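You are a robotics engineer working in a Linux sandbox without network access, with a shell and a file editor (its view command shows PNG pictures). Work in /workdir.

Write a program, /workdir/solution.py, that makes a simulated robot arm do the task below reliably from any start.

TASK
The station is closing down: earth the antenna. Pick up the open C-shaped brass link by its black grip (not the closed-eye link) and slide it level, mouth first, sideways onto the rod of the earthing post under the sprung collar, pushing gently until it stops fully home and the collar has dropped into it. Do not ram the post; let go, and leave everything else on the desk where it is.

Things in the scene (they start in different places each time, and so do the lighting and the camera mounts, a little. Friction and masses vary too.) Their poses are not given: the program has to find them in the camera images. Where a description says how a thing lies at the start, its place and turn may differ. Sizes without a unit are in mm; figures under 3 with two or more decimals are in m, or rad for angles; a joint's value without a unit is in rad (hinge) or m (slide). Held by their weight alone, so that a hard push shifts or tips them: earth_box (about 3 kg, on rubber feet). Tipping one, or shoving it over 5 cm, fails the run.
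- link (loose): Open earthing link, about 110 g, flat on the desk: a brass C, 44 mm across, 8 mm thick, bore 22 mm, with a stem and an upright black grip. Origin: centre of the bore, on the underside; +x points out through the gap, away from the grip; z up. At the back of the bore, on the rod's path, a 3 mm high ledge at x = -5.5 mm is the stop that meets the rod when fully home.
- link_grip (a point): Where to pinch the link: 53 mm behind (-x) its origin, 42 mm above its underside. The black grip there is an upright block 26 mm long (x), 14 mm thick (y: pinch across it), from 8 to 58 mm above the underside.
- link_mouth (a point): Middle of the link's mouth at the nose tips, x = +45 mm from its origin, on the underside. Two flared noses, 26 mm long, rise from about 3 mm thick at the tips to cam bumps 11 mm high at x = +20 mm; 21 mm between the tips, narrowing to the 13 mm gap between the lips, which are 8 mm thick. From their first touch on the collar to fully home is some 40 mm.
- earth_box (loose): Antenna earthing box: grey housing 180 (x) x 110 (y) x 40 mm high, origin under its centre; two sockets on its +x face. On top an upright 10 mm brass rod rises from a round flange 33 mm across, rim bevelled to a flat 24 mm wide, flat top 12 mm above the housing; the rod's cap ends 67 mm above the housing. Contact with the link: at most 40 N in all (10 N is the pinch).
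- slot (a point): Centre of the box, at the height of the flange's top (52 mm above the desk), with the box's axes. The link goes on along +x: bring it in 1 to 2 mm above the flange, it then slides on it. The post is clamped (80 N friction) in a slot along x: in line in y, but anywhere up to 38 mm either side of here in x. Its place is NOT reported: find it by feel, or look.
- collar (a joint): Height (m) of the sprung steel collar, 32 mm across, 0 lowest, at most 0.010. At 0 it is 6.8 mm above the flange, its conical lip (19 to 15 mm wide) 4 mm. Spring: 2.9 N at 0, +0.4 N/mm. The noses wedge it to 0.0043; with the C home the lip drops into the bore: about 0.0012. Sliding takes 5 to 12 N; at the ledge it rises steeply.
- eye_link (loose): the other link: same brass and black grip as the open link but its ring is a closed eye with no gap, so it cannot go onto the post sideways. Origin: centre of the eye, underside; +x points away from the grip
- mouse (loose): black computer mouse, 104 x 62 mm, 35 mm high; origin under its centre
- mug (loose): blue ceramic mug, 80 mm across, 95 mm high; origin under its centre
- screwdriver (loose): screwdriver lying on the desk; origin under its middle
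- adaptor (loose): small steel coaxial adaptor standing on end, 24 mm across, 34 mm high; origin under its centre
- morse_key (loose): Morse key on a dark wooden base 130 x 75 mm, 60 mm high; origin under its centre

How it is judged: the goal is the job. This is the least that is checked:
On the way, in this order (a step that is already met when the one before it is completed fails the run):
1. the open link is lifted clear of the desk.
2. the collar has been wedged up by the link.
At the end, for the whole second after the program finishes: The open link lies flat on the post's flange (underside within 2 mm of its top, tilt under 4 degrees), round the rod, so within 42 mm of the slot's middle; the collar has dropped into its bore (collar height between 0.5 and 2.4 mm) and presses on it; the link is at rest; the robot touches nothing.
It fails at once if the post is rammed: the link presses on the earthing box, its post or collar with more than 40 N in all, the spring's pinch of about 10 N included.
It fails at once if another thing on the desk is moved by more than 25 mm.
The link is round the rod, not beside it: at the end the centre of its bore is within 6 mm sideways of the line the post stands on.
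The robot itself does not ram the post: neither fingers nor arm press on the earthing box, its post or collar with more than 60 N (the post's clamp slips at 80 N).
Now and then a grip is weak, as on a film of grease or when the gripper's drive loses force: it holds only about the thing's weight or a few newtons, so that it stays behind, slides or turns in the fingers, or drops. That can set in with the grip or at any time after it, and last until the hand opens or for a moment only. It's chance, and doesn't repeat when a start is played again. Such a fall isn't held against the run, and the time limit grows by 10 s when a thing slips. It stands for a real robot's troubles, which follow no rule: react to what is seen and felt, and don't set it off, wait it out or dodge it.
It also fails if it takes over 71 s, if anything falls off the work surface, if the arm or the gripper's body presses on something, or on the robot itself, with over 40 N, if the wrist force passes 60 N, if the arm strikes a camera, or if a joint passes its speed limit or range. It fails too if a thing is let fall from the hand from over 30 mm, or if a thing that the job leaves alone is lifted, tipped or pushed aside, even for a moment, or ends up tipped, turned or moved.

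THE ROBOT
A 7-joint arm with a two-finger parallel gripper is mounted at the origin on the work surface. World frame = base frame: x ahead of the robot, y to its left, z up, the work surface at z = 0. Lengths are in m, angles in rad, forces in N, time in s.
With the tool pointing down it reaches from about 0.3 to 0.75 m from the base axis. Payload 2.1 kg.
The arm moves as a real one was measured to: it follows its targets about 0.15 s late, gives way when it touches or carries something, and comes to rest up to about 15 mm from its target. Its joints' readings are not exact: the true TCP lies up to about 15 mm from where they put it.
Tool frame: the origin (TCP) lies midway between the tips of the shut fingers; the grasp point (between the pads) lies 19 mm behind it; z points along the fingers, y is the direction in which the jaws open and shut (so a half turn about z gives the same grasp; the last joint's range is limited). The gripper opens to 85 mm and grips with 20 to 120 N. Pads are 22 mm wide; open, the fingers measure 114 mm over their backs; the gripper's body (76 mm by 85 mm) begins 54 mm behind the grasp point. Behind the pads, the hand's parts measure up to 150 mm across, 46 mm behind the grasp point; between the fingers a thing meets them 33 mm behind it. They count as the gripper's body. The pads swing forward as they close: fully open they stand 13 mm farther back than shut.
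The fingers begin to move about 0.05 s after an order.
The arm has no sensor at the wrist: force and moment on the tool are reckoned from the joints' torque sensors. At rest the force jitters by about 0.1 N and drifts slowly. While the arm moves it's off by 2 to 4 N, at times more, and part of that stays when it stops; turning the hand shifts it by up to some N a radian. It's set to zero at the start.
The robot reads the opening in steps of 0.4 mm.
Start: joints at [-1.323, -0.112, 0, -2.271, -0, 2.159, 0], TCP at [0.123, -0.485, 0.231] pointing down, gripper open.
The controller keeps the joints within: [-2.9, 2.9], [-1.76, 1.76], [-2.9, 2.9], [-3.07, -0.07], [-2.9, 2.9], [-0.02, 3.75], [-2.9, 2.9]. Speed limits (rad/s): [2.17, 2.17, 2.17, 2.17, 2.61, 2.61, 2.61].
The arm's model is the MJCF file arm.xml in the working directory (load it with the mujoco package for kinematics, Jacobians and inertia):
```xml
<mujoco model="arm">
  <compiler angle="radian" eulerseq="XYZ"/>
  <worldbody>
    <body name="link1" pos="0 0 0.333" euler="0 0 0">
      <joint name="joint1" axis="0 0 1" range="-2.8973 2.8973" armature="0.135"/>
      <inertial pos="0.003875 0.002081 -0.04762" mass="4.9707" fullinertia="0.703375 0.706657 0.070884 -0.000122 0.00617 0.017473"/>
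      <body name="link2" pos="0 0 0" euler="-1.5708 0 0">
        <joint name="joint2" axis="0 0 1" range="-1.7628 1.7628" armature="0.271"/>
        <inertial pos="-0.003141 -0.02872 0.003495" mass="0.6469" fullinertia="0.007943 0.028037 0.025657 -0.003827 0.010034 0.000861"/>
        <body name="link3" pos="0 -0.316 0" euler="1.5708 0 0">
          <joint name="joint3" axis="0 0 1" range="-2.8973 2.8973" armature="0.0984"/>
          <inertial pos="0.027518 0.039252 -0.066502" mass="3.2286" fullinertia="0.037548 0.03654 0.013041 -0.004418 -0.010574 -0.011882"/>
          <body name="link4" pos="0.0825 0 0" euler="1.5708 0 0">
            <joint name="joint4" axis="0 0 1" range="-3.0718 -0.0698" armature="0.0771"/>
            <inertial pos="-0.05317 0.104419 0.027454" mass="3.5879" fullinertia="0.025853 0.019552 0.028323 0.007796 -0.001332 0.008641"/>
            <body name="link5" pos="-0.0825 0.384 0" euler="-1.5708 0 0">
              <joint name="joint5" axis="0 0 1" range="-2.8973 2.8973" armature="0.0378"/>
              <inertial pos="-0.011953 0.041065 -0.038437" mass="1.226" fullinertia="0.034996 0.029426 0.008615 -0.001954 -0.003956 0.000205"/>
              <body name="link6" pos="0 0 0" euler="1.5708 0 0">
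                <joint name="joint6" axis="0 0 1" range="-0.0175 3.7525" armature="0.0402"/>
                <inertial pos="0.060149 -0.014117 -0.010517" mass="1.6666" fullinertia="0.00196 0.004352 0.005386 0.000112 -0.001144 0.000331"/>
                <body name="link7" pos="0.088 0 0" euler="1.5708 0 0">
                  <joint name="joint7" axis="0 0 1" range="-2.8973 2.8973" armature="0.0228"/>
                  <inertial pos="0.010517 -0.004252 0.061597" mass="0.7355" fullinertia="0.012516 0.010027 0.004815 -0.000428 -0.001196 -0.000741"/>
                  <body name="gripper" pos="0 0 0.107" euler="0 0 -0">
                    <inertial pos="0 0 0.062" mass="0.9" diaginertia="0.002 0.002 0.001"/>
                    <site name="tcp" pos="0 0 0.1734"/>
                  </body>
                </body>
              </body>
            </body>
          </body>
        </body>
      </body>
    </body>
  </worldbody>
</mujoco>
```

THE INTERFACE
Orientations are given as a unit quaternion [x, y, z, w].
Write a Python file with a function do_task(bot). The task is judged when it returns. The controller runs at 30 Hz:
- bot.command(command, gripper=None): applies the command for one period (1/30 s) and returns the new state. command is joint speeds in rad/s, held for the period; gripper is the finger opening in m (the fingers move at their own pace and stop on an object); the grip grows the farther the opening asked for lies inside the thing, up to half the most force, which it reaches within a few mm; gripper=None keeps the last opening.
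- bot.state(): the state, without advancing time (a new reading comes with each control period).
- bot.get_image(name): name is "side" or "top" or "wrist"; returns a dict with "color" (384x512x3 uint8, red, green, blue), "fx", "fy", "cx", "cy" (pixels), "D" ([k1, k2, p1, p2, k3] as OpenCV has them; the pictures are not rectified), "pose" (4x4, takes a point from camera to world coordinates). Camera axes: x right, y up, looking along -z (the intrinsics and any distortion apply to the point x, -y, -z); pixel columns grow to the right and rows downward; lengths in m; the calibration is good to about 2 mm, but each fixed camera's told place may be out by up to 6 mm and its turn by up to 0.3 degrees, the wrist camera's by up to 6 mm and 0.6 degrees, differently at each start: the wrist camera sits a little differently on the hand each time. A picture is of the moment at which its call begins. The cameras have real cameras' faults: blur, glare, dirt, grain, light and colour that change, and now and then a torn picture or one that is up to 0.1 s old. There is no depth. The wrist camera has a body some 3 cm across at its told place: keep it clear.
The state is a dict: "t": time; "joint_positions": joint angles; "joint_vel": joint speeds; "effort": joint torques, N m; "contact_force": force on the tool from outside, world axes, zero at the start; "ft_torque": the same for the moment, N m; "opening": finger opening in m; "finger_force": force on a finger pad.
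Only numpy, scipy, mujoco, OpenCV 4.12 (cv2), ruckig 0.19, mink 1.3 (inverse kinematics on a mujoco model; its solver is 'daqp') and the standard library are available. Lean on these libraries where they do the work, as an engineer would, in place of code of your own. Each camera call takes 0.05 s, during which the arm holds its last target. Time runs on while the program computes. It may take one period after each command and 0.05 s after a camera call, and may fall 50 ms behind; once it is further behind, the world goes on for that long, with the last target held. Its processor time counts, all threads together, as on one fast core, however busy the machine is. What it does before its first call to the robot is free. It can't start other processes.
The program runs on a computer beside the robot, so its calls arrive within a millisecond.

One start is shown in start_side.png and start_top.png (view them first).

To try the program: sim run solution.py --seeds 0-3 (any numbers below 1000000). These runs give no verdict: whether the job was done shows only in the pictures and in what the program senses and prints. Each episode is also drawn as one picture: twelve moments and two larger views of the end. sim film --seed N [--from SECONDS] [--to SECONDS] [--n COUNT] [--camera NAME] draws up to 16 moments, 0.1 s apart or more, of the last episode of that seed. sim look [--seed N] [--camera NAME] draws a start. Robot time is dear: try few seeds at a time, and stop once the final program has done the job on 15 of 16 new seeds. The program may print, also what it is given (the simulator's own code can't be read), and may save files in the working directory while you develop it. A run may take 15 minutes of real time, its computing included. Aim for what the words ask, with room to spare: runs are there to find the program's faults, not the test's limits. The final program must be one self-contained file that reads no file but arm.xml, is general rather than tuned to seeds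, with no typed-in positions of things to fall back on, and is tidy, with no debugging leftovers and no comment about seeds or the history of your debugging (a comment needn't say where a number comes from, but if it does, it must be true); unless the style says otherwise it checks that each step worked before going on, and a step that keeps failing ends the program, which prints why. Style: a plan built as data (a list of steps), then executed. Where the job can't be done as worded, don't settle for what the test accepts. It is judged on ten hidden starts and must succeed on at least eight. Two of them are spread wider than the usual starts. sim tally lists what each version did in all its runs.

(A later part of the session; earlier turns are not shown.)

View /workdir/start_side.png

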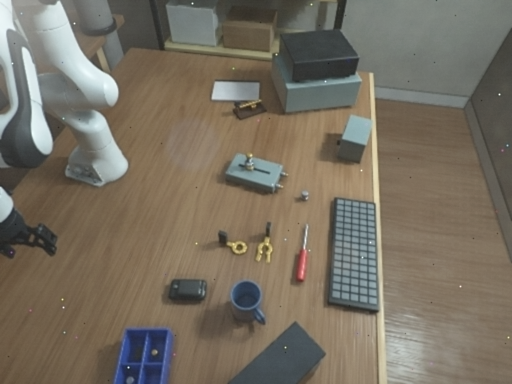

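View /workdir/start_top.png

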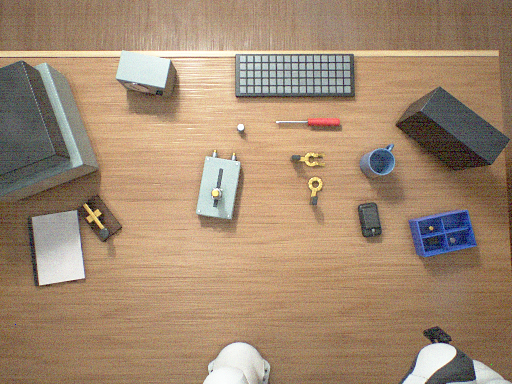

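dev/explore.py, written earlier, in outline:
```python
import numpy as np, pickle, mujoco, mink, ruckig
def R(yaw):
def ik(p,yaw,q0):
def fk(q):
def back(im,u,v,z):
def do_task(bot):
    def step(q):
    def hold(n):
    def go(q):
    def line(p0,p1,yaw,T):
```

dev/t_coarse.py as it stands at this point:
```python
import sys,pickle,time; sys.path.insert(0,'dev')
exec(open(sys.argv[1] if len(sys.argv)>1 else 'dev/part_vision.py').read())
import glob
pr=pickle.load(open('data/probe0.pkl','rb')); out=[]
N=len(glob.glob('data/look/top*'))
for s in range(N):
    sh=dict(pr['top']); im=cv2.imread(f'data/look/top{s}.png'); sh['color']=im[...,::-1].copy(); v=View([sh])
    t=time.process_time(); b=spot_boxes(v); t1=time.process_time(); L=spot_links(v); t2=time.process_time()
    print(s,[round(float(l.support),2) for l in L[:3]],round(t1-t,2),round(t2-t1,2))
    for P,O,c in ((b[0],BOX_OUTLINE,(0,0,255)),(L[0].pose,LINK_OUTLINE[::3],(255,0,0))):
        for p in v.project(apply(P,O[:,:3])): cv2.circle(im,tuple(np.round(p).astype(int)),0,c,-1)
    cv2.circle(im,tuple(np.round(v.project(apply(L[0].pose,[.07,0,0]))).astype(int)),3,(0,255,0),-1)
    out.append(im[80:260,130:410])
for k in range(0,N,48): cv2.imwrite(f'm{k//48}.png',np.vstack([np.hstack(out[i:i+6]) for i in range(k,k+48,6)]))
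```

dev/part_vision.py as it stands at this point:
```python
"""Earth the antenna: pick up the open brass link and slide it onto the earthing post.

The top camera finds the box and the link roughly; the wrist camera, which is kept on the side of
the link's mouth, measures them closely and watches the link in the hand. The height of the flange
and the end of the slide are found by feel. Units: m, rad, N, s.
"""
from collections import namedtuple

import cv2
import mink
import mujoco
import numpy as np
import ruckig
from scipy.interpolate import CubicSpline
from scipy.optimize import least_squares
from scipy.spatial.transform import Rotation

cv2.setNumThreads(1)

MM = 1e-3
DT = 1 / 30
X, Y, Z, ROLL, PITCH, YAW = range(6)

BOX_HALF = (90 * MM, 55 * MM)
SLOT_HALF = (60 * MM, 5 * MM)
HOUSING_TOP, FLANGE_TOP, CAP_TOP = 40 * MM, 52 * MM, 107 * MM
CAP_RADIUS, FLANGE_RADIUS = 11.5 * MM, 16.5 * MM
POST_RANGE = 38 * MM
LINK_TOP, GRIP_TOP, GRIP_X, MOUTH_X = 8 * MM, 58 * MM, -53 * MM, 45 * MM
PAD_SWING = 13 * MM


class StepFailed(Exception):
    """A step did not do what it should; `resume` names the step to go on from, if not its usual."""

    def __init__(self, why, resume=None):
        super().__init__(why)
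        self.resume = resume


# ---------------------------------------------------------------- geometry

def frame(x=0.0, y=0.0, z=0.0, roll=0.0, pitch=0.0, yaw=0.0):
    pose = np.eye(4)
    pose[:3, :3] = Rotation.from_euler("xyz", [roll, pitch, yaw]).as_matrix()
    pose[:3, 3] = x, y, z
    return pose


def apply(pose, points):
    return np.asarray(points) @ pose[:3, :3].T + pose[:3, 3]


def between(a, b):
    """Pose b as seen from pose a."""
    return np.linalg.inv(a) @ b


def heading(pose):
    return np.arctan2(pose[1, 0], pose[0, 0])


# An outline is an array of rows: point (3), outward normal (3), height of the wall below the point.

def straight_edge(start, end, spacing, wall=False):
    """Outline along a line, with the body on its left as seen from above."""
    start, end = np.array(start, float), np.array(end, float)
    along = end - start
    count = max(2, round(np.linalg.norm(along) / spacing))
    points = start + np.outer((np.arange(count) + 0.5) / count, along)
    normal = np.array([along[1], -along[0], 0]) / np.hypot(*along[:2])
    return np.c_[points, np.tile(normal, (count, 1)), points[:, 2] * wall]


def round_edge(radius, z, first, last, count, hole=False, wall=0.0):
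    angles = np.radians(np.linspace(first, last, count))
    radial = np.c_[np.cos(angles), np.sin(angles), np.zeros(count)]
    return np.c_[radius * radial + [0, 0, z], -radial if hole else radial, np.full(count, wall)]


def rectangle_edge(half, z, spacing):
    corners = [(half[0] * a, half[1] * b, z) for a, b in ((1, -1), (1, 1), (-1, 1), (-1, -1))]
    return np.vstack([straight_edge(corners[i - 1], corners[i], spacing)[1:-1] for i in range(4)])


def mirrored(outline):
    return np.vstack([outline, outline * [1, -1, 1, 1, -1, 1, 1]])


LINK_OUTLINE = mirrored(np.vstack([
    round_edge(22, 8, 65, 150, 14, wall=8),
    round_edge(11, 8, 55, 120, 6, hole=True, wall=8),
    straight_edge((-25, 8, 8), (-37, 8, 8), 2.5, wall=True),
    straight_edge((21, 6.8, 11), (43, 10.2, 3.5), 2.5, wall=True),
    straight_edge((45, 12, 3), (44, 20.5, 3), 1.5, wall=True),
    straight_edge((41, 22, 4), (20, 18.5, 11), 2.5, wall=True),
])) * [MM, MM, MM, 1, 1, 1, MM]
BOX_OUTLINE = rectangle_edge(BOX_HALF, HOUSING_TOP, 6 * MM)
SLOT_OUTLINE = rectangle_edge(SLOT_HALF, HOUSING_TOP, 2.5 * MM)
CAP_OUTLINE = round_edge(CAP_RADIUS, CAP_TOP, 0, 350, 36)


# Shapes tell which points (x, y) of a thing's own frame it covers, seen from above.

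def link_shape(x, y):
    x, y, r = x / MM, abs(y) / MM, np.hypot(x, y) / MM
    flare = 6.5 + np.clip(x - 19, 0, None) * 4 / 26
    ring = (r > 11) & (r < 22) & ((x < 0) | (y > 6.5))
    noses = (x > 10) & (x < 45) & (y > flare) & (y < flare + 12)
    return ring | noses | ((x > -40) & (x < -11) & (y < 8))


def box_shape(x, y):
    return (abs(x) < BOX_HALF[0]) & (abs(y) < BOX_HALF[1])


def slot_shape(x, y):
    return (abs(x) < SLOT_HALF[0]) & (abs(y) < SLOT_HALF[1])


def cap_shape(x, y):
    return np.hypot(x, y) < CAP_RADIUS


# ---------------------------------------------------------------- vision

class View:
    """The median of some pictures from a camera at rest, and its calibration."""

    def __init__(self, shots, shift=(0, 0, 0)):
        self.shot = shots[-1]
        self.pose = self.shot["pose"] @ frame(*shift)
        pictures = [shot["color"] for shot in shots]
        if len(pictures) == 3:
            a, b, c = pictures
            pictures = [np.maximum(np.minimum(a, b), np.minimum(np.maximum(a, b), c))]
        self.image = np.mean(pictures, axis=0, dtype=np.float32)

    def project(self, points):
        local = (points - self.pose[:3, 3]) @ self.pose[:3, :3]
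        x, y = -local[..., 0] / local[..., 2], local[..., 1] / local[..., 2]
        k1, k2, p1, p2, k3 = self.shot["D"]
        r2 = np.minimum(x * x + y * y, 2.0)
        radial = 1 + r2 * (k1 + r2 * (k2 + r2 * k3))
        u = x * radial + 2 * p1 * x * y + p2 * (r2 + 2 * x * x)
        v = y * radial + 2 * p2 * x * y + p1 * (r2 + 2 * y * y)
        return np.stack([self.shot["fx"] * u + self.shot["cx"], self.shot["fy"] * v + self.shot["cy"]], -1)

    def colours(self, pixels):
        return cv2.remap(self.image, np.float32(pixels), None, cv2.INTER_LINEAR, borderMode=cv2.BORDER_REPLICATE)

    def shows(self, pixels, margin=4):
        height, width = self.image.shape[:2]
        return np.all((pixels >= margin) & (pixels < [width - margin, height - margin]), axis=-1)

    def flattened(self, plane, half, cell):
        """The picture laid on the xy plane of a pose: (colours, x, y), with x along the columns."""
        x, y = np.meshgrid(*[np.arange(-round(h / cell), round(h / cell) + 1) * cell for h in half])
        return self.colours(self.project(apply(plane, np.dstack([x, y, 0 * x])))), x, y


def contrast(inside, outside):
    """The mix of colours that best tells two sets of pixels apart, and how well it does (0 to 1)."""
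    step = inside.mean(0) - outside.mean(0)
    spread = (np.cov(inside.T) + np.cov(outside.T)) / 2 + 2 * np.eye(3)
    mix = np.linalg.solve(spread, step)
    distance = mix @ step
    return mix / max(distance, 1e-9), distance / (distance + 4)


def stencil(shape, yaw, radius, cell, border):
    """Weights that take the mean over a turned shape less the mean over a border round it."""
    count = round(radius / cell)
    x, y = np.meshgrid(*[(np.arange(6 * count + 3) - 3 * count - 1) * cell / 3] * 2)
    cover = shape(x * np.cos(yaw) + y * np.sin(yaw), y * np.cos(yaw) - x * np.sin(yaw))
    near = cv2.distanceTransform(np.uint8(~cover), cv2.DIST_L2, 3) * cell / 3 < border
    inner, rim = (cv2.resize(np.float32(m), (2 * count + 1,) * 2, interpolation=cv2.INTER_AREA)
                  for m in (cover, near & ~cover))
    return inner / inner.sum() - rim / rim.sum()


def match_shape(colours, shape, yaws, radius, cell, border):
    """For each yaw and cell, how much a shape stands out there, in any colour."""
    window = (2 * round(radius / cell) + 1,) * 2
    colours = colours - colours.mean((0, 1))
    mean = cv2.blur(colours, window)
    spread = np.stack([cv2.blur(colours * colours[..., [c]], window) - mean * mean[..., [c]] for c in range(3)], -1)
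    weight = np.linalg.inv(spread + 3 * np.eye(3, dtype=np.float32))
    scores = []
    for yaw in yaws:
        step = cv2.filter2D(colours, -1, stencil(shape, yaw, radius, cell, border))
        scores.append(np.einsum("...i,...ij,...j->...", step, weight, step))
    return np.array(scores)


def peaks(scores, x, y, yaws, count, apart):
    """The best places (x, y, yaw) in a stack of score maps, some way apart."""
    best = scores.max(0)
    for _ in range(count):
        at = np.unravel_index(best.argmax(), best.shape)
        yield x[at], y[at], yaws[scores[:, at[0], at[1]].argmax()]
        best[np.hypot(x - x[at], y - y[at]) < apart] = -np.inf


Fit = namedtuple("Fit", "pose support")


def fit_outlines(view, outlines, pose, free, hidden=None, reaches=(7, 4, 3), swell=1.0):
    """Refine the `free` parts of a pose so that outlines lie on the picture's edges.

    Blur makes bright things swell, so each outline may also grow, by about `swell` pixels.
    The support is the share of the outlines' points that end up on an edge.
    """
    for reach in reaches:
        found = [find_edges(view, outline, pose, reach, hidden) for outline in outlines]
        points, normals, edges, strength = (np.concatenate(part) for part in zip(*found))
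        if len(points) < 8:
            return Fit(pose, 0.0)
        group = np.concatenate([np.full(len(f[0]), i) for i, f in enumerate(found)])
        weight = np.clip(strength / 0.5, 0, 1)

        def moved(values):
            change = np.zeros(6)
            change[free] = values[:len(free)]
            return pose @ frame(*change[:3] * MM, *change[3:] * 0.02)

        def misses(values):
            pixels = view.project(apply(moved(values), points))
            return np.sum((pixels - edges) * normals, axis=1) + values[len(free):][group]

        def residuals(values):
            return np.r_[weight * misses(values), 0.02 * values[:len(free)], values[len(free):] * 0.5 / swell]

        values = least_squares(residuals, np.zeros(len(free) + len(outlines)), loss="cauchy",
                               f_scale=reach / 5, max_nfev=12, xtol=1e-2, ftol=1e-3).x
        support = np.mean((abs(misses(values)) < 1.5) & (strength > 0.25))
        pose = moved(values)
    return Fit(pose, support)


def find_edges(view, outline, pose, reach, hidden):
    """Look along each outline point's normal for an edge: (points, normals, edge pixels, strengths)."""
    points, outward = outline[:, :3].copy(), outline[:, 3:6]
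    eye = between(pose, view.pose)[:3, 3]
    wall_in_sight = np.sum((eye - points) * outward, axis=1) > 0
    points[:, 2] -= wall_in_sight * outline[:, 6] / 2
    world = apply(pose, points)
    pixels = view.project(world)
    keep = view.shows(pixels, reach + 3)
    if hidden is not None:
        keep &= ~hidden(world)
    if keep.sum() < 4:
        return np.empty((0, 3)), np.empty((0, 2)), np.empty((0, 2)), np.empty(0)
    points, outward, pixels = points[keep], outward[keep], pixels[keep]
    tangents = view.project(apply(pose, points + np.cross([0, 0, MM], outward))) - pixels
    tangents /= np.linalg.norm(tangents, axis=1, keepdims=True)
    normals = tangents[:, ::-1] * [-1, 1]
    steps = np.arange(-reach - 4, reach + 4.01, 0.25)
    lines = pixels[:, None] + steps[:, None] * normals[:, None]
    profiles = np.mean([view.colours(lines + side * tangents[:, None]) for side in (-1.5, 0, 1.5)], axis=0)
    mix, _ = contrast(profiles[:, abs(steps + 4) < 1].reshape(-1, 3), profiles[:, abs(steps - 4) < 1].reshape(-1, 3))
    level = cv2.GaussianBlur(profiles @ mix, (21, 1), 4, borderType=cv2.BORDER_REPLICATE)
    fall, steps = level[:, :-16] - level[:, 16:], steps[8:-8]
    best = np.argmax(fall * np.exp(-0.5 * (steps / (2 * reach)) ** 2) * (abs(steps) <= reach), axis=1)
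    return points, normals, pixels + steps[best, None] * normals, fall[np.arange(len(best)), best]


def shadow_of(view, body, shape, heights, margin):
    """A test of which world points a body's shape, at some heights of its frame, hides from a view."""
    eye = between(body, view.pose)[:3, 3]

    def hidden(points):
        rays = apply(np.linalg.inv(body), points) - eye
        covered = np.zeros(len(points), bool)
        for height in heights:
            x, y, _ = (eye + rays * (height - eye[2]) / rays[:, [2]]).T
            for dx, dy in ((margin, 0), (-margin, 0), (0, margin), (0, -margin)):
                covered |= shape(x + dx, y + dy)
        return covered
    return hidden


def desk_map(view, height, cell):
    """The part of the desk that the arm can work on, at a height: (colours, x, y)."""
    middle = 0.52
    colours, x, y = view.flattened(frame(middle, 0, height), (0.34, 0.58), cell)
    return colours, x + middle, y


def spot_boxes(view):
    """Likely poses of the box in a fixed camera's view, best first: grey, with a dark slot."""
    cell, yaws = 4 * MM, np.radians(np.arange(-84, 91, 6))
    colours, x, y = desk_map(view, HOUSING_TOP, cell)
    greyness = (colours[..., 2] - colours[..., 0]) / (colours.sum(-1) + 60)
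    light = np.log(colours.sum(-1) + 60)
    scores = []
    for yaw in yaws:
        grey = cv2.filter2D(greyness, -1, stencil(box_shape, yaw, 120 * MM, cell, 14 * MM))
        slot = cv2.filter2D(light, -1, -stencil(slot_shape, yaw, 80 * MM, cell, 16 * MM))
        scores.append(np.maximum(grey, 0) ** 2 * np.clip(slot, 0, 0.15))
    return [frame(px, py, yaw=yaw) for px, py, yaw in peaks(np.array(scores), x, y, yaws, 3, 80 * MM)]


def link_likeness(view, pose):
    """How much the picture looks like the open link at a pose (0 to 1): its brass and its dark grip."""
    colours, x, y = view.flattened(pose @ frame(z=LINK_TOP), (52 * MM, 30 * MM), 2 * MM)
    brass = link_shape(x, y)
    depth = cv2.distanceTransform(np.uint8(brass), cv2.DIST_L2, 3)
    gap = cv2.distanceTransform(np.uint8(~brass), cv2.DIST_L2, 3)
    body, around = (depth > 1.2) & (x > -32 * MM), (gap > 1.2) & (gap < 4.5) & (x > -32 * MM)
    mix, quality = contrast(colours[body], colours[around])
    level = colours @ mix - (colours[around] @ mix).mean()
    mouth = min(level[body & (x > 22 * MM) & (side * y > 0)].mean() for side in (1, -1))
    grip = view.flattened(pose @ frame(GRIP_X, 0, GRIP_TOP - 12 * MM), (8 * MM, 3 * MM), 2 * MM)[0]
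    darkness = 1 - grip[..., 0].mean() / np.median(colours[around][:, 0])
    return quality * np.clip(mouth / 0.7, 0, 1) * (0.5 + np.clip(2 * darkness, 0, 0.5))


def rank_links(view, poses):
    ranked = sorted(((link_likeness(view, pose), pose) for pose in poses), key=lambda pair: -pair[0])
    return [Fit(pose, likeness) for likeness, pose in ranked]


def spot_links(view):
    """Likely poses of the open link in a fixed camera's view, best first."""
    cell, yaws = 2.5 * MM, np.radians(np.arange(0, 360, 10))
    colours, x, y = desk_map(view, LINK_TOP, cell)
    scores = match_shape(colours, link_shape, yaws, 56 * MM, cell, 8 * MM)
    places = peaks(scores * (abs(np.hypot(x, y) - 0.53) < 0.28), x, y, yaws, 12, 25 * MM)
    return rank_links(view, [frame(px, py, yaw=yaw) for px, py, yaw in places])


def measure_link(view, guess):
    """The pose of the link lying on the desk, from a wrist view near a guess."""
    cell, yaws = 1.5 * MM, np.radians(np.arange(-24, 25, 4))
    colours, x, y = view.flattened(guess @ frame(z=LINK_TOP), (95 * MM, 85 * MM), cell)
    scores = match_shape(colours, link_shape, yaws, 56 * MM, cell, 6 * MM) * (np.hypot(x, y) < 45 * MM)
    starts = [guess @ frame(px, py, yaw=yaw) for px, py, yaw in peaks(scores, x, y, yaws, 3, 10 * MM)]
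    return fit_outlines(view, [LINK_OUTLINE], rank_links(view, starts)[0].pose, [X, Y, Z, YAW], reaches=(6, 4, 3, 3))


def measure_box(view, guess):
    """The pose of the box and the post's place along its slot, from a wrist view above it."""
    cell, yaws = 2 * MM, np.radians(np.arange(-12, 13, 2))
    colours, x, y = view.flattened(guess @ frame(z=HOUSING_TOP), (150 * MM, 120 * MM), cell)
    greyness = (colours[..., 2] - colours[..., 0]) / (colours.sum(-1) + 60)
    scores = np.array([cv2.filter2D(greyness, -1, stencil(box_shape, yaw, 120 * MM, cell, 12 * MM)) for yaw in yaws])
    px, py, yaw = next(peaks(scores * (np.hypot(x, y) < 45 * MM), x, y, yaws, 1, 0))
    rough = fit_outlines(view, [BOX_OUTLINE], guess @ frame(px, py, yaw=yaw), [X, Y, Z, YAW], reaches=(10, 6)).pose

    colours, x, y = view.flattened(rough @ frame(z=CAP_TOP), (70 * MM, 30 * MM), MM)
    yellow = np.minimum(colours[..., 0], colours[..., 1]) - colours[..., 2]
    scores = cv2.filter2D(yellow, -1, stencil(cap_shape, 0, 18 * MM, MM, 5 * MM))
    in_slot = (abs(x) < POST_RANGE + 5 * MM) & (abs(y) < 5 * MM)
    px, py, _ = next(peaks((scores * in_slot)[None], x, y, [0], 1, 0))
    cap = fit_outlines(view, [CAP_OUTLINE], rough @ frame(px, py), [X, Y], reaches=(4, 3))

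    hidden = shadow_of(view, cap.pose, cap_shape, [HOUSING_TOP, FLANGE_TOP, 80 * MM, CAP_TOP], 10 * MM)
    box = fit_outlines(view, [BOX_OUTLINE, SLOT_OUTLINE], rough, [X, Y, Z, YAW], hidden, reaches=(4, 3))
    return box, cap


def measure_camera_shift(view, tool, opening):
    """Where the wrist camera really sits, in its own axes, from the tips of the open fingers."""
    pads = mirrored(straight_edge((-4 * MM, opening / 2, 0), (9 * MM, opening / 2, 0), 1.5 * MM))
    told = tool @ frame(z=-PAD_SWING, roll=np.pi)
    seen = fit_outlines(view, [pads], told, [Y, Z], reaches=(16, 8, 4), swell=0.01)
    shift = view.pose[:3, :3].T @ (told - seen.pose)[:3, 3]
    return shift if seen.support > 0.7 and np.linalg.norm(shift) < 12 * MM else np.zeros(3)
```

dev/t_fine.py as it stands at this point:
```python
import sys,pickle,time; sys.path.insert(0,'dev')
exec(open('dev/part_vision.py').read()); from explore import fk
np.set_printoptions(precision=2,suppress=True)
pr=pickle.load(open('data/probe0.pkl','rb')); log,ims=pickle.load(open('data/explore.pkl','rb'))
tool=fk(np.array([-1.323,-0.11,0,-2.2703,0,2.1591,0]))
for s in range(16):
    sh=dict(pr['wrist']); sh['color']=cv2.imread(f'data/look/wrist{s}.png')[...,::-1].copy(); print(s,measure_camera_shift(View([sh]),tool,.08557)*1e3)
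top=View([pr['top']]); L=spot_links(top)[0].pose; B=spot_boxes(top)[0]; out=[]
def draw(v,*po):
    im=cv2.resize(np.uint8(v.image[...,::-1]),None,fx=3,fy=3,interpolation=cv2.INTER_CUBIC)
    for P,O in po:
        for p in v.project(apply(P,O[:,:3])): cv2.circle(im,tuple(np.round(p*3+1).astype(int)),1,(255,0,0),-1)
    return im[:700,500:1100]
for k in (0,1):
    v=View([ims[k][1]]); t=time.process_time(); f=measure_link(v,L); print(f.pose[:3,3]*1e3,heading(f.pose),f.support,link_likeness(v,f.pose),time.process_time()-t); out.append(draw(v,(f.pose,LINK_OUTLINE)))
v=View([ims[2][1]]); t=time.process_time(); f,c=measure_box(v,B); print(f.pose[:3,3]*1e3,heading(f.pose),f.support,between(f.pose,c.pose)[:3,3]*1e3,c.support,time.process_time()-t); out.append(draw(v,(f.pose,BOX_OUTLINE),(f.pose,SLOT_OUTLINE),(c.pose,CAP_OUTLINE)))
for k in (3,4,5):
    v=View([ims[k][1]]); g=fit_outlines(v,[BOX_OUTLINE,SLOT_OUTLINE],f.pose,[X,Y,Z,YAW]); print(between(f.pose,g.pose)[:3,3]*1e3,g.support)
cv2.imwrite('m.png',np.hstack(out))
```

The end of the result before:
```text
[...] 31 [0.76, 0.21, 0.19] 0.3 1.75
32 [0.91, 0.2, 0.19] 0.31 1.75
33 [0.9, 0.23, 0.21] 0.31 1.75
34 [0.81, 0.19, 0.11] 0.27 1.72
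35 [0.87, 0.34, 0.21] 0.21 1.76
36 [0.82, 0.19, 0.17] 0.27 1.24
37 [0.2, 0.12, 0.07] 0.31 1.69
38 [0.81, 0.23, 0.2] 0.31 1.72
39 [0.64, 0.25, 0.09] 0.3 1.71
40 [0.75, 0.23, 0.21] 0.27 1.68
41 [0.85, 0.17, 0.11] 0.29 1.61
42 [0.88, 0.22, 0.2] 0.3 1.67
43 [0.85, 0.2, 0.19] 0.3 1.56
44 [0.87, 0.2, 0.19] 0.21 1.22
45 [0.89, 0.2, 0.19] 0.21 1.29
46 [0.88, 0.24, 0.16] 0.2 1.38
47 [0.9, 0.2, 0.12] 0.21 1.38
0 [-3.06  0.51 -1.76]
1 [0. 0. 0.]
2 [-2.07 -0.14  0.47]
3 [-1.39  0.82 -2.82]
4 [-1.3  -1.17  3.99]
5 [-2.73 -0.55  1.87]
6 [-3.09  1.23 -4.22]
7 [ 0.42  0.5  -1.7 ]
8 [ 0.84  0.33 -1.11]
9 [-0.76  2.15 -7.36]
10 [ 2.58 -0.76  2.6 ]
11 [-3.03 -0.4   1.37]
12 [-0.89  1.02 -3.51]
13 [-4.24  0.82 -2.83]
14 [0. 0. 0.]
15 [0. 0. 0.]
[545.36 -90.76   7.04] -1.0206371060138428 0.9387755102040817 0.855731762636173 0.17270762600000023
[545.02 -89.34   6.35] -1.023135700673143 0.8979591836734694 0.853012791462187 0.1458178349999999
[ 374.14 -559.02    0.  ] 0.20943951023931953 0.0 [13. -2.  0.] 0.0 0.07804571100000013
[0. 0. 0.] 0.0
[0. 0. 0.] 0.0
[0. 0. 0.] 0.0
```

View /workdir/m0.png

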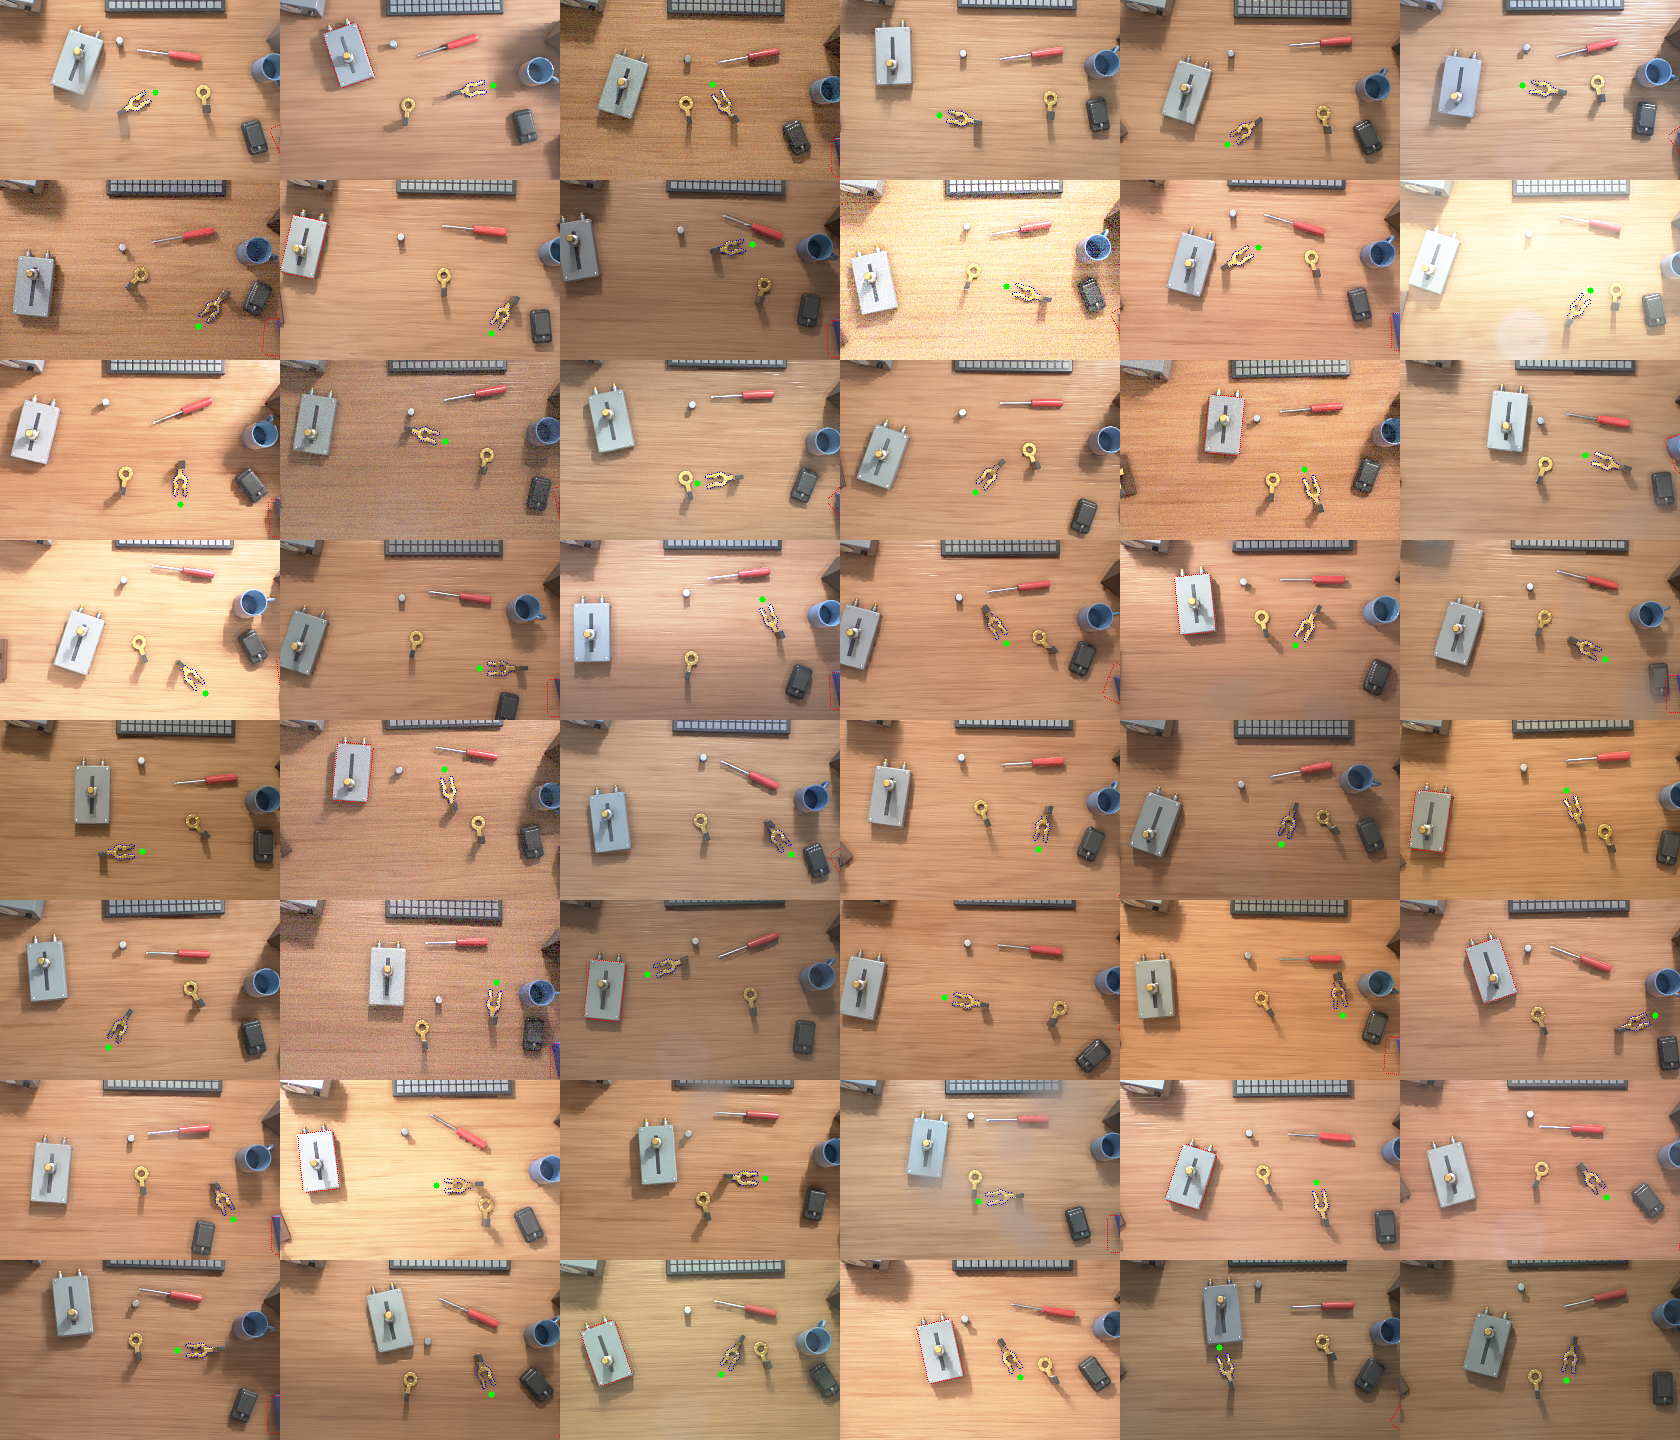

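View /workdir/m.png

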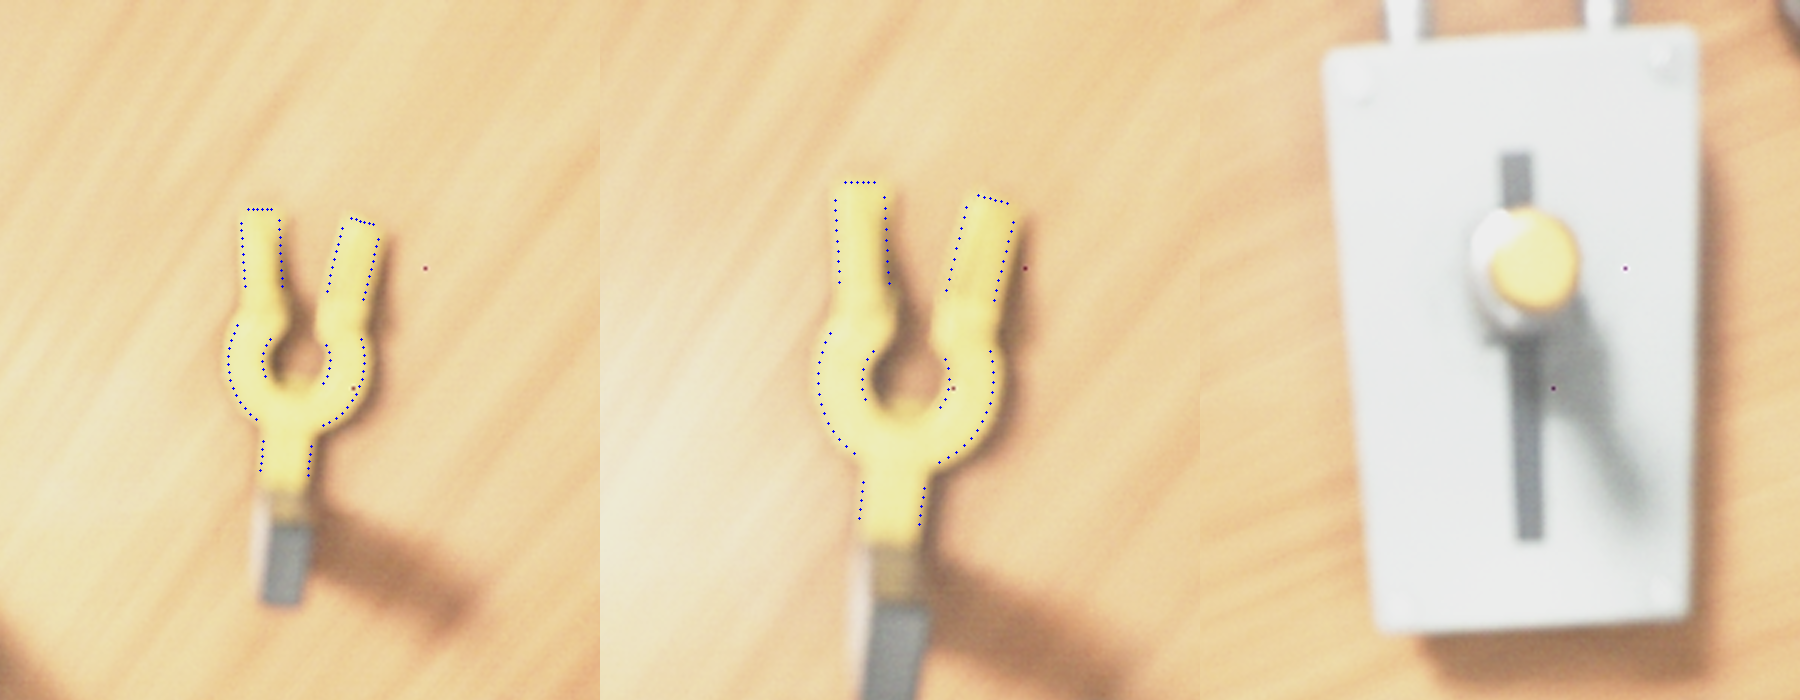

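```bash
cd /workdir; python - <<'E'
p='dev/part_vision.py'; s=open(p).read()
a=s.index('def spot_boxes'); b=s.index('def link_likeness')
s=s[:a]+'''def greyness(colours):
    """0 for anything grey or blue, below 0 for wood and brass."""
    return np.minimum((colours[..., 2] - colours[..., 0]) / (colours.sum(-1) + 60), 0)


def find_cap(view, box, leeway):
    """The post's brass cap along a box's slot: (its pose, how yellow it stands out)."""
    colours, x, y = view.flattened(box @ frame(z=CAP_TOP), (70 * MM, 35 * MM), MM)
    yellow = (np.minimum(colours[..., 0], colours[..., 1]) - colours[..., 2]) / (colours.sum(-1) + 60)
    scores = cv2.filter2D(yellow, -1, stencil(cap_shape, 0, 20 * MM, MM, 7 * MM))
    scores *= (abs(x) < POST_RANGE + leeway) & (abs(y) < leeway)
    px, py, _ = next(peaks(scores[None], x, y, [0], 1, 0))
    return box @ frame(px, py), scores.max()


def spot_boxes(view):
    """Likely poses of the box in a fixed camera's view, best first: grey, with a dark slot and a brass cap."""
    cell, yaws = 4 * MM, np.radians(np.arange(-84, 91, 6))
    colours, x, y = desk_map(view, HOUSING_TOP, cell)
    grey, light = greyness(colours), np.log(colours.sum(-1) + 60)
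    scores = []
    for yaw in yaws:
        body = cv2.filter2D(grey, -1, stencil(box_shape, yaw, 120 * MM, cell, 14 * MM))
        slot = cv2.filter2D(light, -1, -stencil(slot_shape, yaw, 80 * MM, cell, 16 * MM))
        scores.append(np.maximum(body, 0) * np.clip(slot + 0.02, 0, 0.12))
    scores = np.array(scores) * in_reach(x, y)
    fits = [fit_outlines(view, [BOX_OUTLINE], frame(px, py, yaw=yaw), [X, Y, YAW], reaches=(4, 3))
            for px, py, yaw in peaks(scores, x, y, yaws, 6, 80 * MM)]
    fits = [Fit(pose, support * np.clip(find_cap(view, pose, 8 * MM)[1] / 0.04, 0, 1)) for pose, support in fits]
    return sorted(fits, key=lambda fit: -fit.support)


'''+s[b:]
s=s.replace('''def greyness(colours):''','''def in_reach(x, y):
    return abs(np.hypot(x, y) - 0.54) < 0.28


def greyness(colours):''')
s=s.replace("scores * (abs(np.hypot(x, y) - 0.53) < 0.28)","scores * in_reach(x, y)")
s=s.replace('''    greyness = (colours[..., 2] - colours[..., 0]) / (colours.sum(-1) + 60)
    scores = np.array([cv2.filter2D(greyness,''','''    grey = greyness(colours)
    scores = np.array([cv2.filter2D(grey,''')
a=s.index("\n    colours, x, y = view.flattened(rough @"); b=s.index("    hidden = shadow_of(view, cap.pose")
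s=s[:a]+"    cap = fit_outlines(view, [CAP_OUTLINE], find_cap(view, rough, 5 * MM)[0], [X, Y], reaches=(4, 3))\n"+s[b:]
a=s.index("    spread = np.stack([cv2.blur"); b=s.index("def peaks")
s=s[:a]+'''    spread = np.stack([cv2.blur(colours * colours[..., [c]], window) - mean * mean[..., [c]] for c in range(3)], -1)
    weight = np.linalg.inv(spread + 3 * np.eye(3, dtype=np.float32)).transpose(2, 3, 0, 1).copy()
    channels, scores = cv2.split(colours), []
    for yaw in yaws:
        weights = stencil(shape, yaw, radius, cell, border)
        step = np.array([cv2.filter2D(channel, -1, weights) for channel in channels])
        scores.append(((weight * step).sum(1) * step).sum(0))
    return np.array(scores)


'''+s[b:]
s=s.replace("cell, yaws = 2.5 * MM, np.radians(np.arange(0, 360, 10))","cell, yaws = 3 * MM, np.radians(np.arange(0, 360, 10))")
s=s.replace('''    return rank_links(view, [frame(px, py, yaw=yaw) for px, py, yaw in places])''','''    return rank_links(view, [frame(px, py, yaw=yaw) for px, py, yaw in places])''')
open(p,'w').write(s)
E
sed -i 's/print(s,\[round/print(s,[round(float(l.support),2) for l in b[:2]],[round/; s/(b\[0\],BOX/(b[0].pose,BOX/' dev/t_coarse.py; sed -i 's/spot_boxes(top)\[0\]/spot_boxes(top)[0].pose/' dev/t_fine.py
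python dev/t_coarse.py; python dev/t_fine.py | tail -6
cat > dev/t_pad.py <<'E'
import sys,pickle,time; sys.path.insert(0,'dev')
exec(open('dev/part_vision.py').read()); from explore import fk
pr=pickle.load(open('data/probe0.pkl','rb')); tool=fk(np.array([-1.323,-0.11,0,-2.2703,0,2.1591,0])); out=[]
F=fit_outlines
def fit_outlines(v,o,*a,**k):
    f=F(v,o,*a,**k); im=cv2.resize(np.uint8(v.image[...,::-1]),None,fx=3,fy=3,interpolation=cv2.INTER_CUBIC)
    for p in v.project(apply(f.pose,o[0][:,:3])): cv2.circle(im,tuple(np.round(p*3+1).astype(int)),1,(0,255,0),-1)
    out.append(np.hstack([im[660:920,500:700],im[660:920,1000:1200]])); print(round(f.support,2),end=' '); return f
for s in range(16):
    sh=dict(pr['wrist']); sh['color']=cv2.imread(f'data/look/wrist{s}.png')[...,::-1].copy(); print(s,(measure_camera_shift(View([sh]),tool,.08557)*1e3).round(1))
cv2.imwrite('m2.png',np.vstack([np.hstack(out[i:i+4]) for i in range(0,16,4)]))
E
python dev/t_pad.py
```

View /workdir/m0.png

View /workdir/m2.png

```text
0 [1.0, 0.56] [0.93, 0.23, 0.22] 0.52 1.16
1 [0.94, 0.58] [0.78, 0.37, 0.18] 0.45 1.09
2 [0.97, 0.81] [0.77, 0.23, 0.15] 0.45 1.04
3 [0.97, 0.58] [0.89, 0.22, 0.17] 0.41 1.11
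4 [0.95, 0.56] [0.87, 0.2, 0.08] 0.46 1.1
5 [0.95, 0.65] [0.87, 0.22, 0.18] 0.47 1.09
6 [0.98, 0.53] [0.57, 0.17, 0.12] 0.41 1.07
7 [0.97, 0.62] [0.83, 0.21, 0.2] 0.37 0.87
8 [0.98, 0.95] [0.9, 0.19, 0.13] 0.34 0.97
9 [0.95, 0.56] [0.62, 0.18, 0.14] 0.4 1.07
10 [0.98, 0.97] [0.91, 0.23, 0.14] 0.32 0.83
11 [0.95, 0.64] [0.6, 0.32, 0.25] 0.34 0.89
12 [0.92, 0.65] [0.57, 0.21, 0.16] 0.3 0.85
13 [0.95, 0.68] [0.74, 0.21, 0.17] 0.31 0.84
14 [0.97, 0.66] [0.92, 0.24, 0.07] 0.39 0.83
15 [0.95, 0.43] [0.9, 0.22, 0.13] 0.34 0.93
16 [0.94, 0.5] [0.78, 0.22, 0.13] 0.33 1.09
17 [0.98, 0.65] [0.87, 0.25, 0.23] 0.47 1.11
18 [0.95, 0.64] [0.83, 0.37, 0.21] 0.45 1.11
19 [0.98, 0.98] [0.89, 0.21, 0.2] 0.46 1.14
20 [0.98, 0.95] [0.69, 0.23, 0.16] 0.46 1.13
21 [0.99, 0.76] [0.88, 0.18, 0.13] 0.48 1.08
22 [0.95, 0.66] [0.94, 0.25, 0.16] 0.47 1.04
23 [0.95, 0.39] [0.87, 0.2, 0.17] 0.46 1.16
24 [0.95, 0.6] [0.83, 0.2, 0.11] 0.43 1.15
25 [0.95, 0.42] [0.8, 0.22, 0.18] 0.47 1.09
26 [0.94, 0.64] [0.74, 0.23, 0.16] 0.4 1.0
27 [0.94, 0.58] [0.85, 0.21, 0.08] 0.47 1.06
28 [0.95, 0.56] [0.83, 0.19, 0.19] 0.43 1.17
29 [0.97, 0.33] [0.81, 0.2, 0.08] 0.38 1.11
30 [0.95, 0.55] [0.87, 0.19, 0.17] 0.48 1.14
31 [0.98, 0.98] [0.74, 0.21, 0.18] 0.47 1.18
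32 [0.99, 0.51] [0.87, 0.2, 0.2] 0.47 1.14
33 [0.98, 0.66] [0.89, 0.21, 0.18] 0.47 1.1
34 [0.97, 0.56] [0.82, 0.19, 0.11] 0.46 1.12
35 [0.95, 0.56] [0.81, 0.32, 0.19] 0.45 1.14
36 [0.99, 0.97] [0.83, 0.17, 0.14] 0.52 1.12
37 [0.95, 0.59] [0.34, 0.12, 0.07] 0.4 1.03
38 [0.94, 0.58] [0.83, 0.22, 0.21] 0.41 1.02
39 [0.97, 0.57] [0.65, 0.28, 0.13] 0.41 1.05
40 [0.97, 0.56] [0.77, 0.23, 0.19] 0.41 1.04
41 [0.97, 0.6] [0.84, 0.17, 0.13] 0.41 1.03
42 [0.95, 0.75] [0.88, 0.21, 0.19] 0.34 0.84
43 [0.99, 0.57] [0.84, 0.27, 0.2] 0.32 1.04
44 [0.94, 0.67] [0.84, 0.21, 0.17] 0.48 1.0
45 [0.95, 0.69] [0.87, 0.21, 0.2] 0.3 0.86
46 [0.97, 0.56] [0.89, 0.26, 0.13] 0.32 0.84
47 [0.97, 0.6] [0.88, 0.21, 0.12] 0.3 0.85
[545.37 -90.76   7.18] -1.0201979825445215 0.9387755102040817 0.8558114796965142 0.11975992800000013
[545.05 -89.32   6.35] -1.0244676276635991 0.8877551020408163 0.8529002235161427 0.16333778499999996
[672.18  87.12   7.26] -0.33201364295306207 0.9714285714285714 [21.13 -0.24  1.26] 0.8333333333333334 0.17115859499999964
[-0.43  0.91 -0.06] 0.8571428571428571
[-1.12  1.79  1.09] 0.8461538461538461
[-1.01  1.61  2.  ] 0.7647058823529411
1.0 0 [-3.1  0.5 -1.8]
0.67 1 [0. 0. 0.]
1.0 2 [-2.1 -0.1  0.5]
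1.0 3 [-1.4  0.8 -2.8]
1.0 4 [-1.3 -1.2  4. ]
1.0 5 [-2.7 -0.5  1.9]
1.0 6 [-3.1  1.2 -4.2]
1.0 7 [ 0.4  0.5 -1.7]
1.0 8 [ 0.8  0.3 -1.1]
0.83 9 [-0.8  2.1 -7.4]
1.0 10 [ 2.6 -0.8  2.6]
1.0 11 [-3.  -0.4  1.4]
1.0 12 [-0.9  1.  -3.5]
1.0 13 [-4.2  0.8 -2.8]
0.67 14 [0. 0. 0.]
0.5 15 [0. 0. 0.]
```

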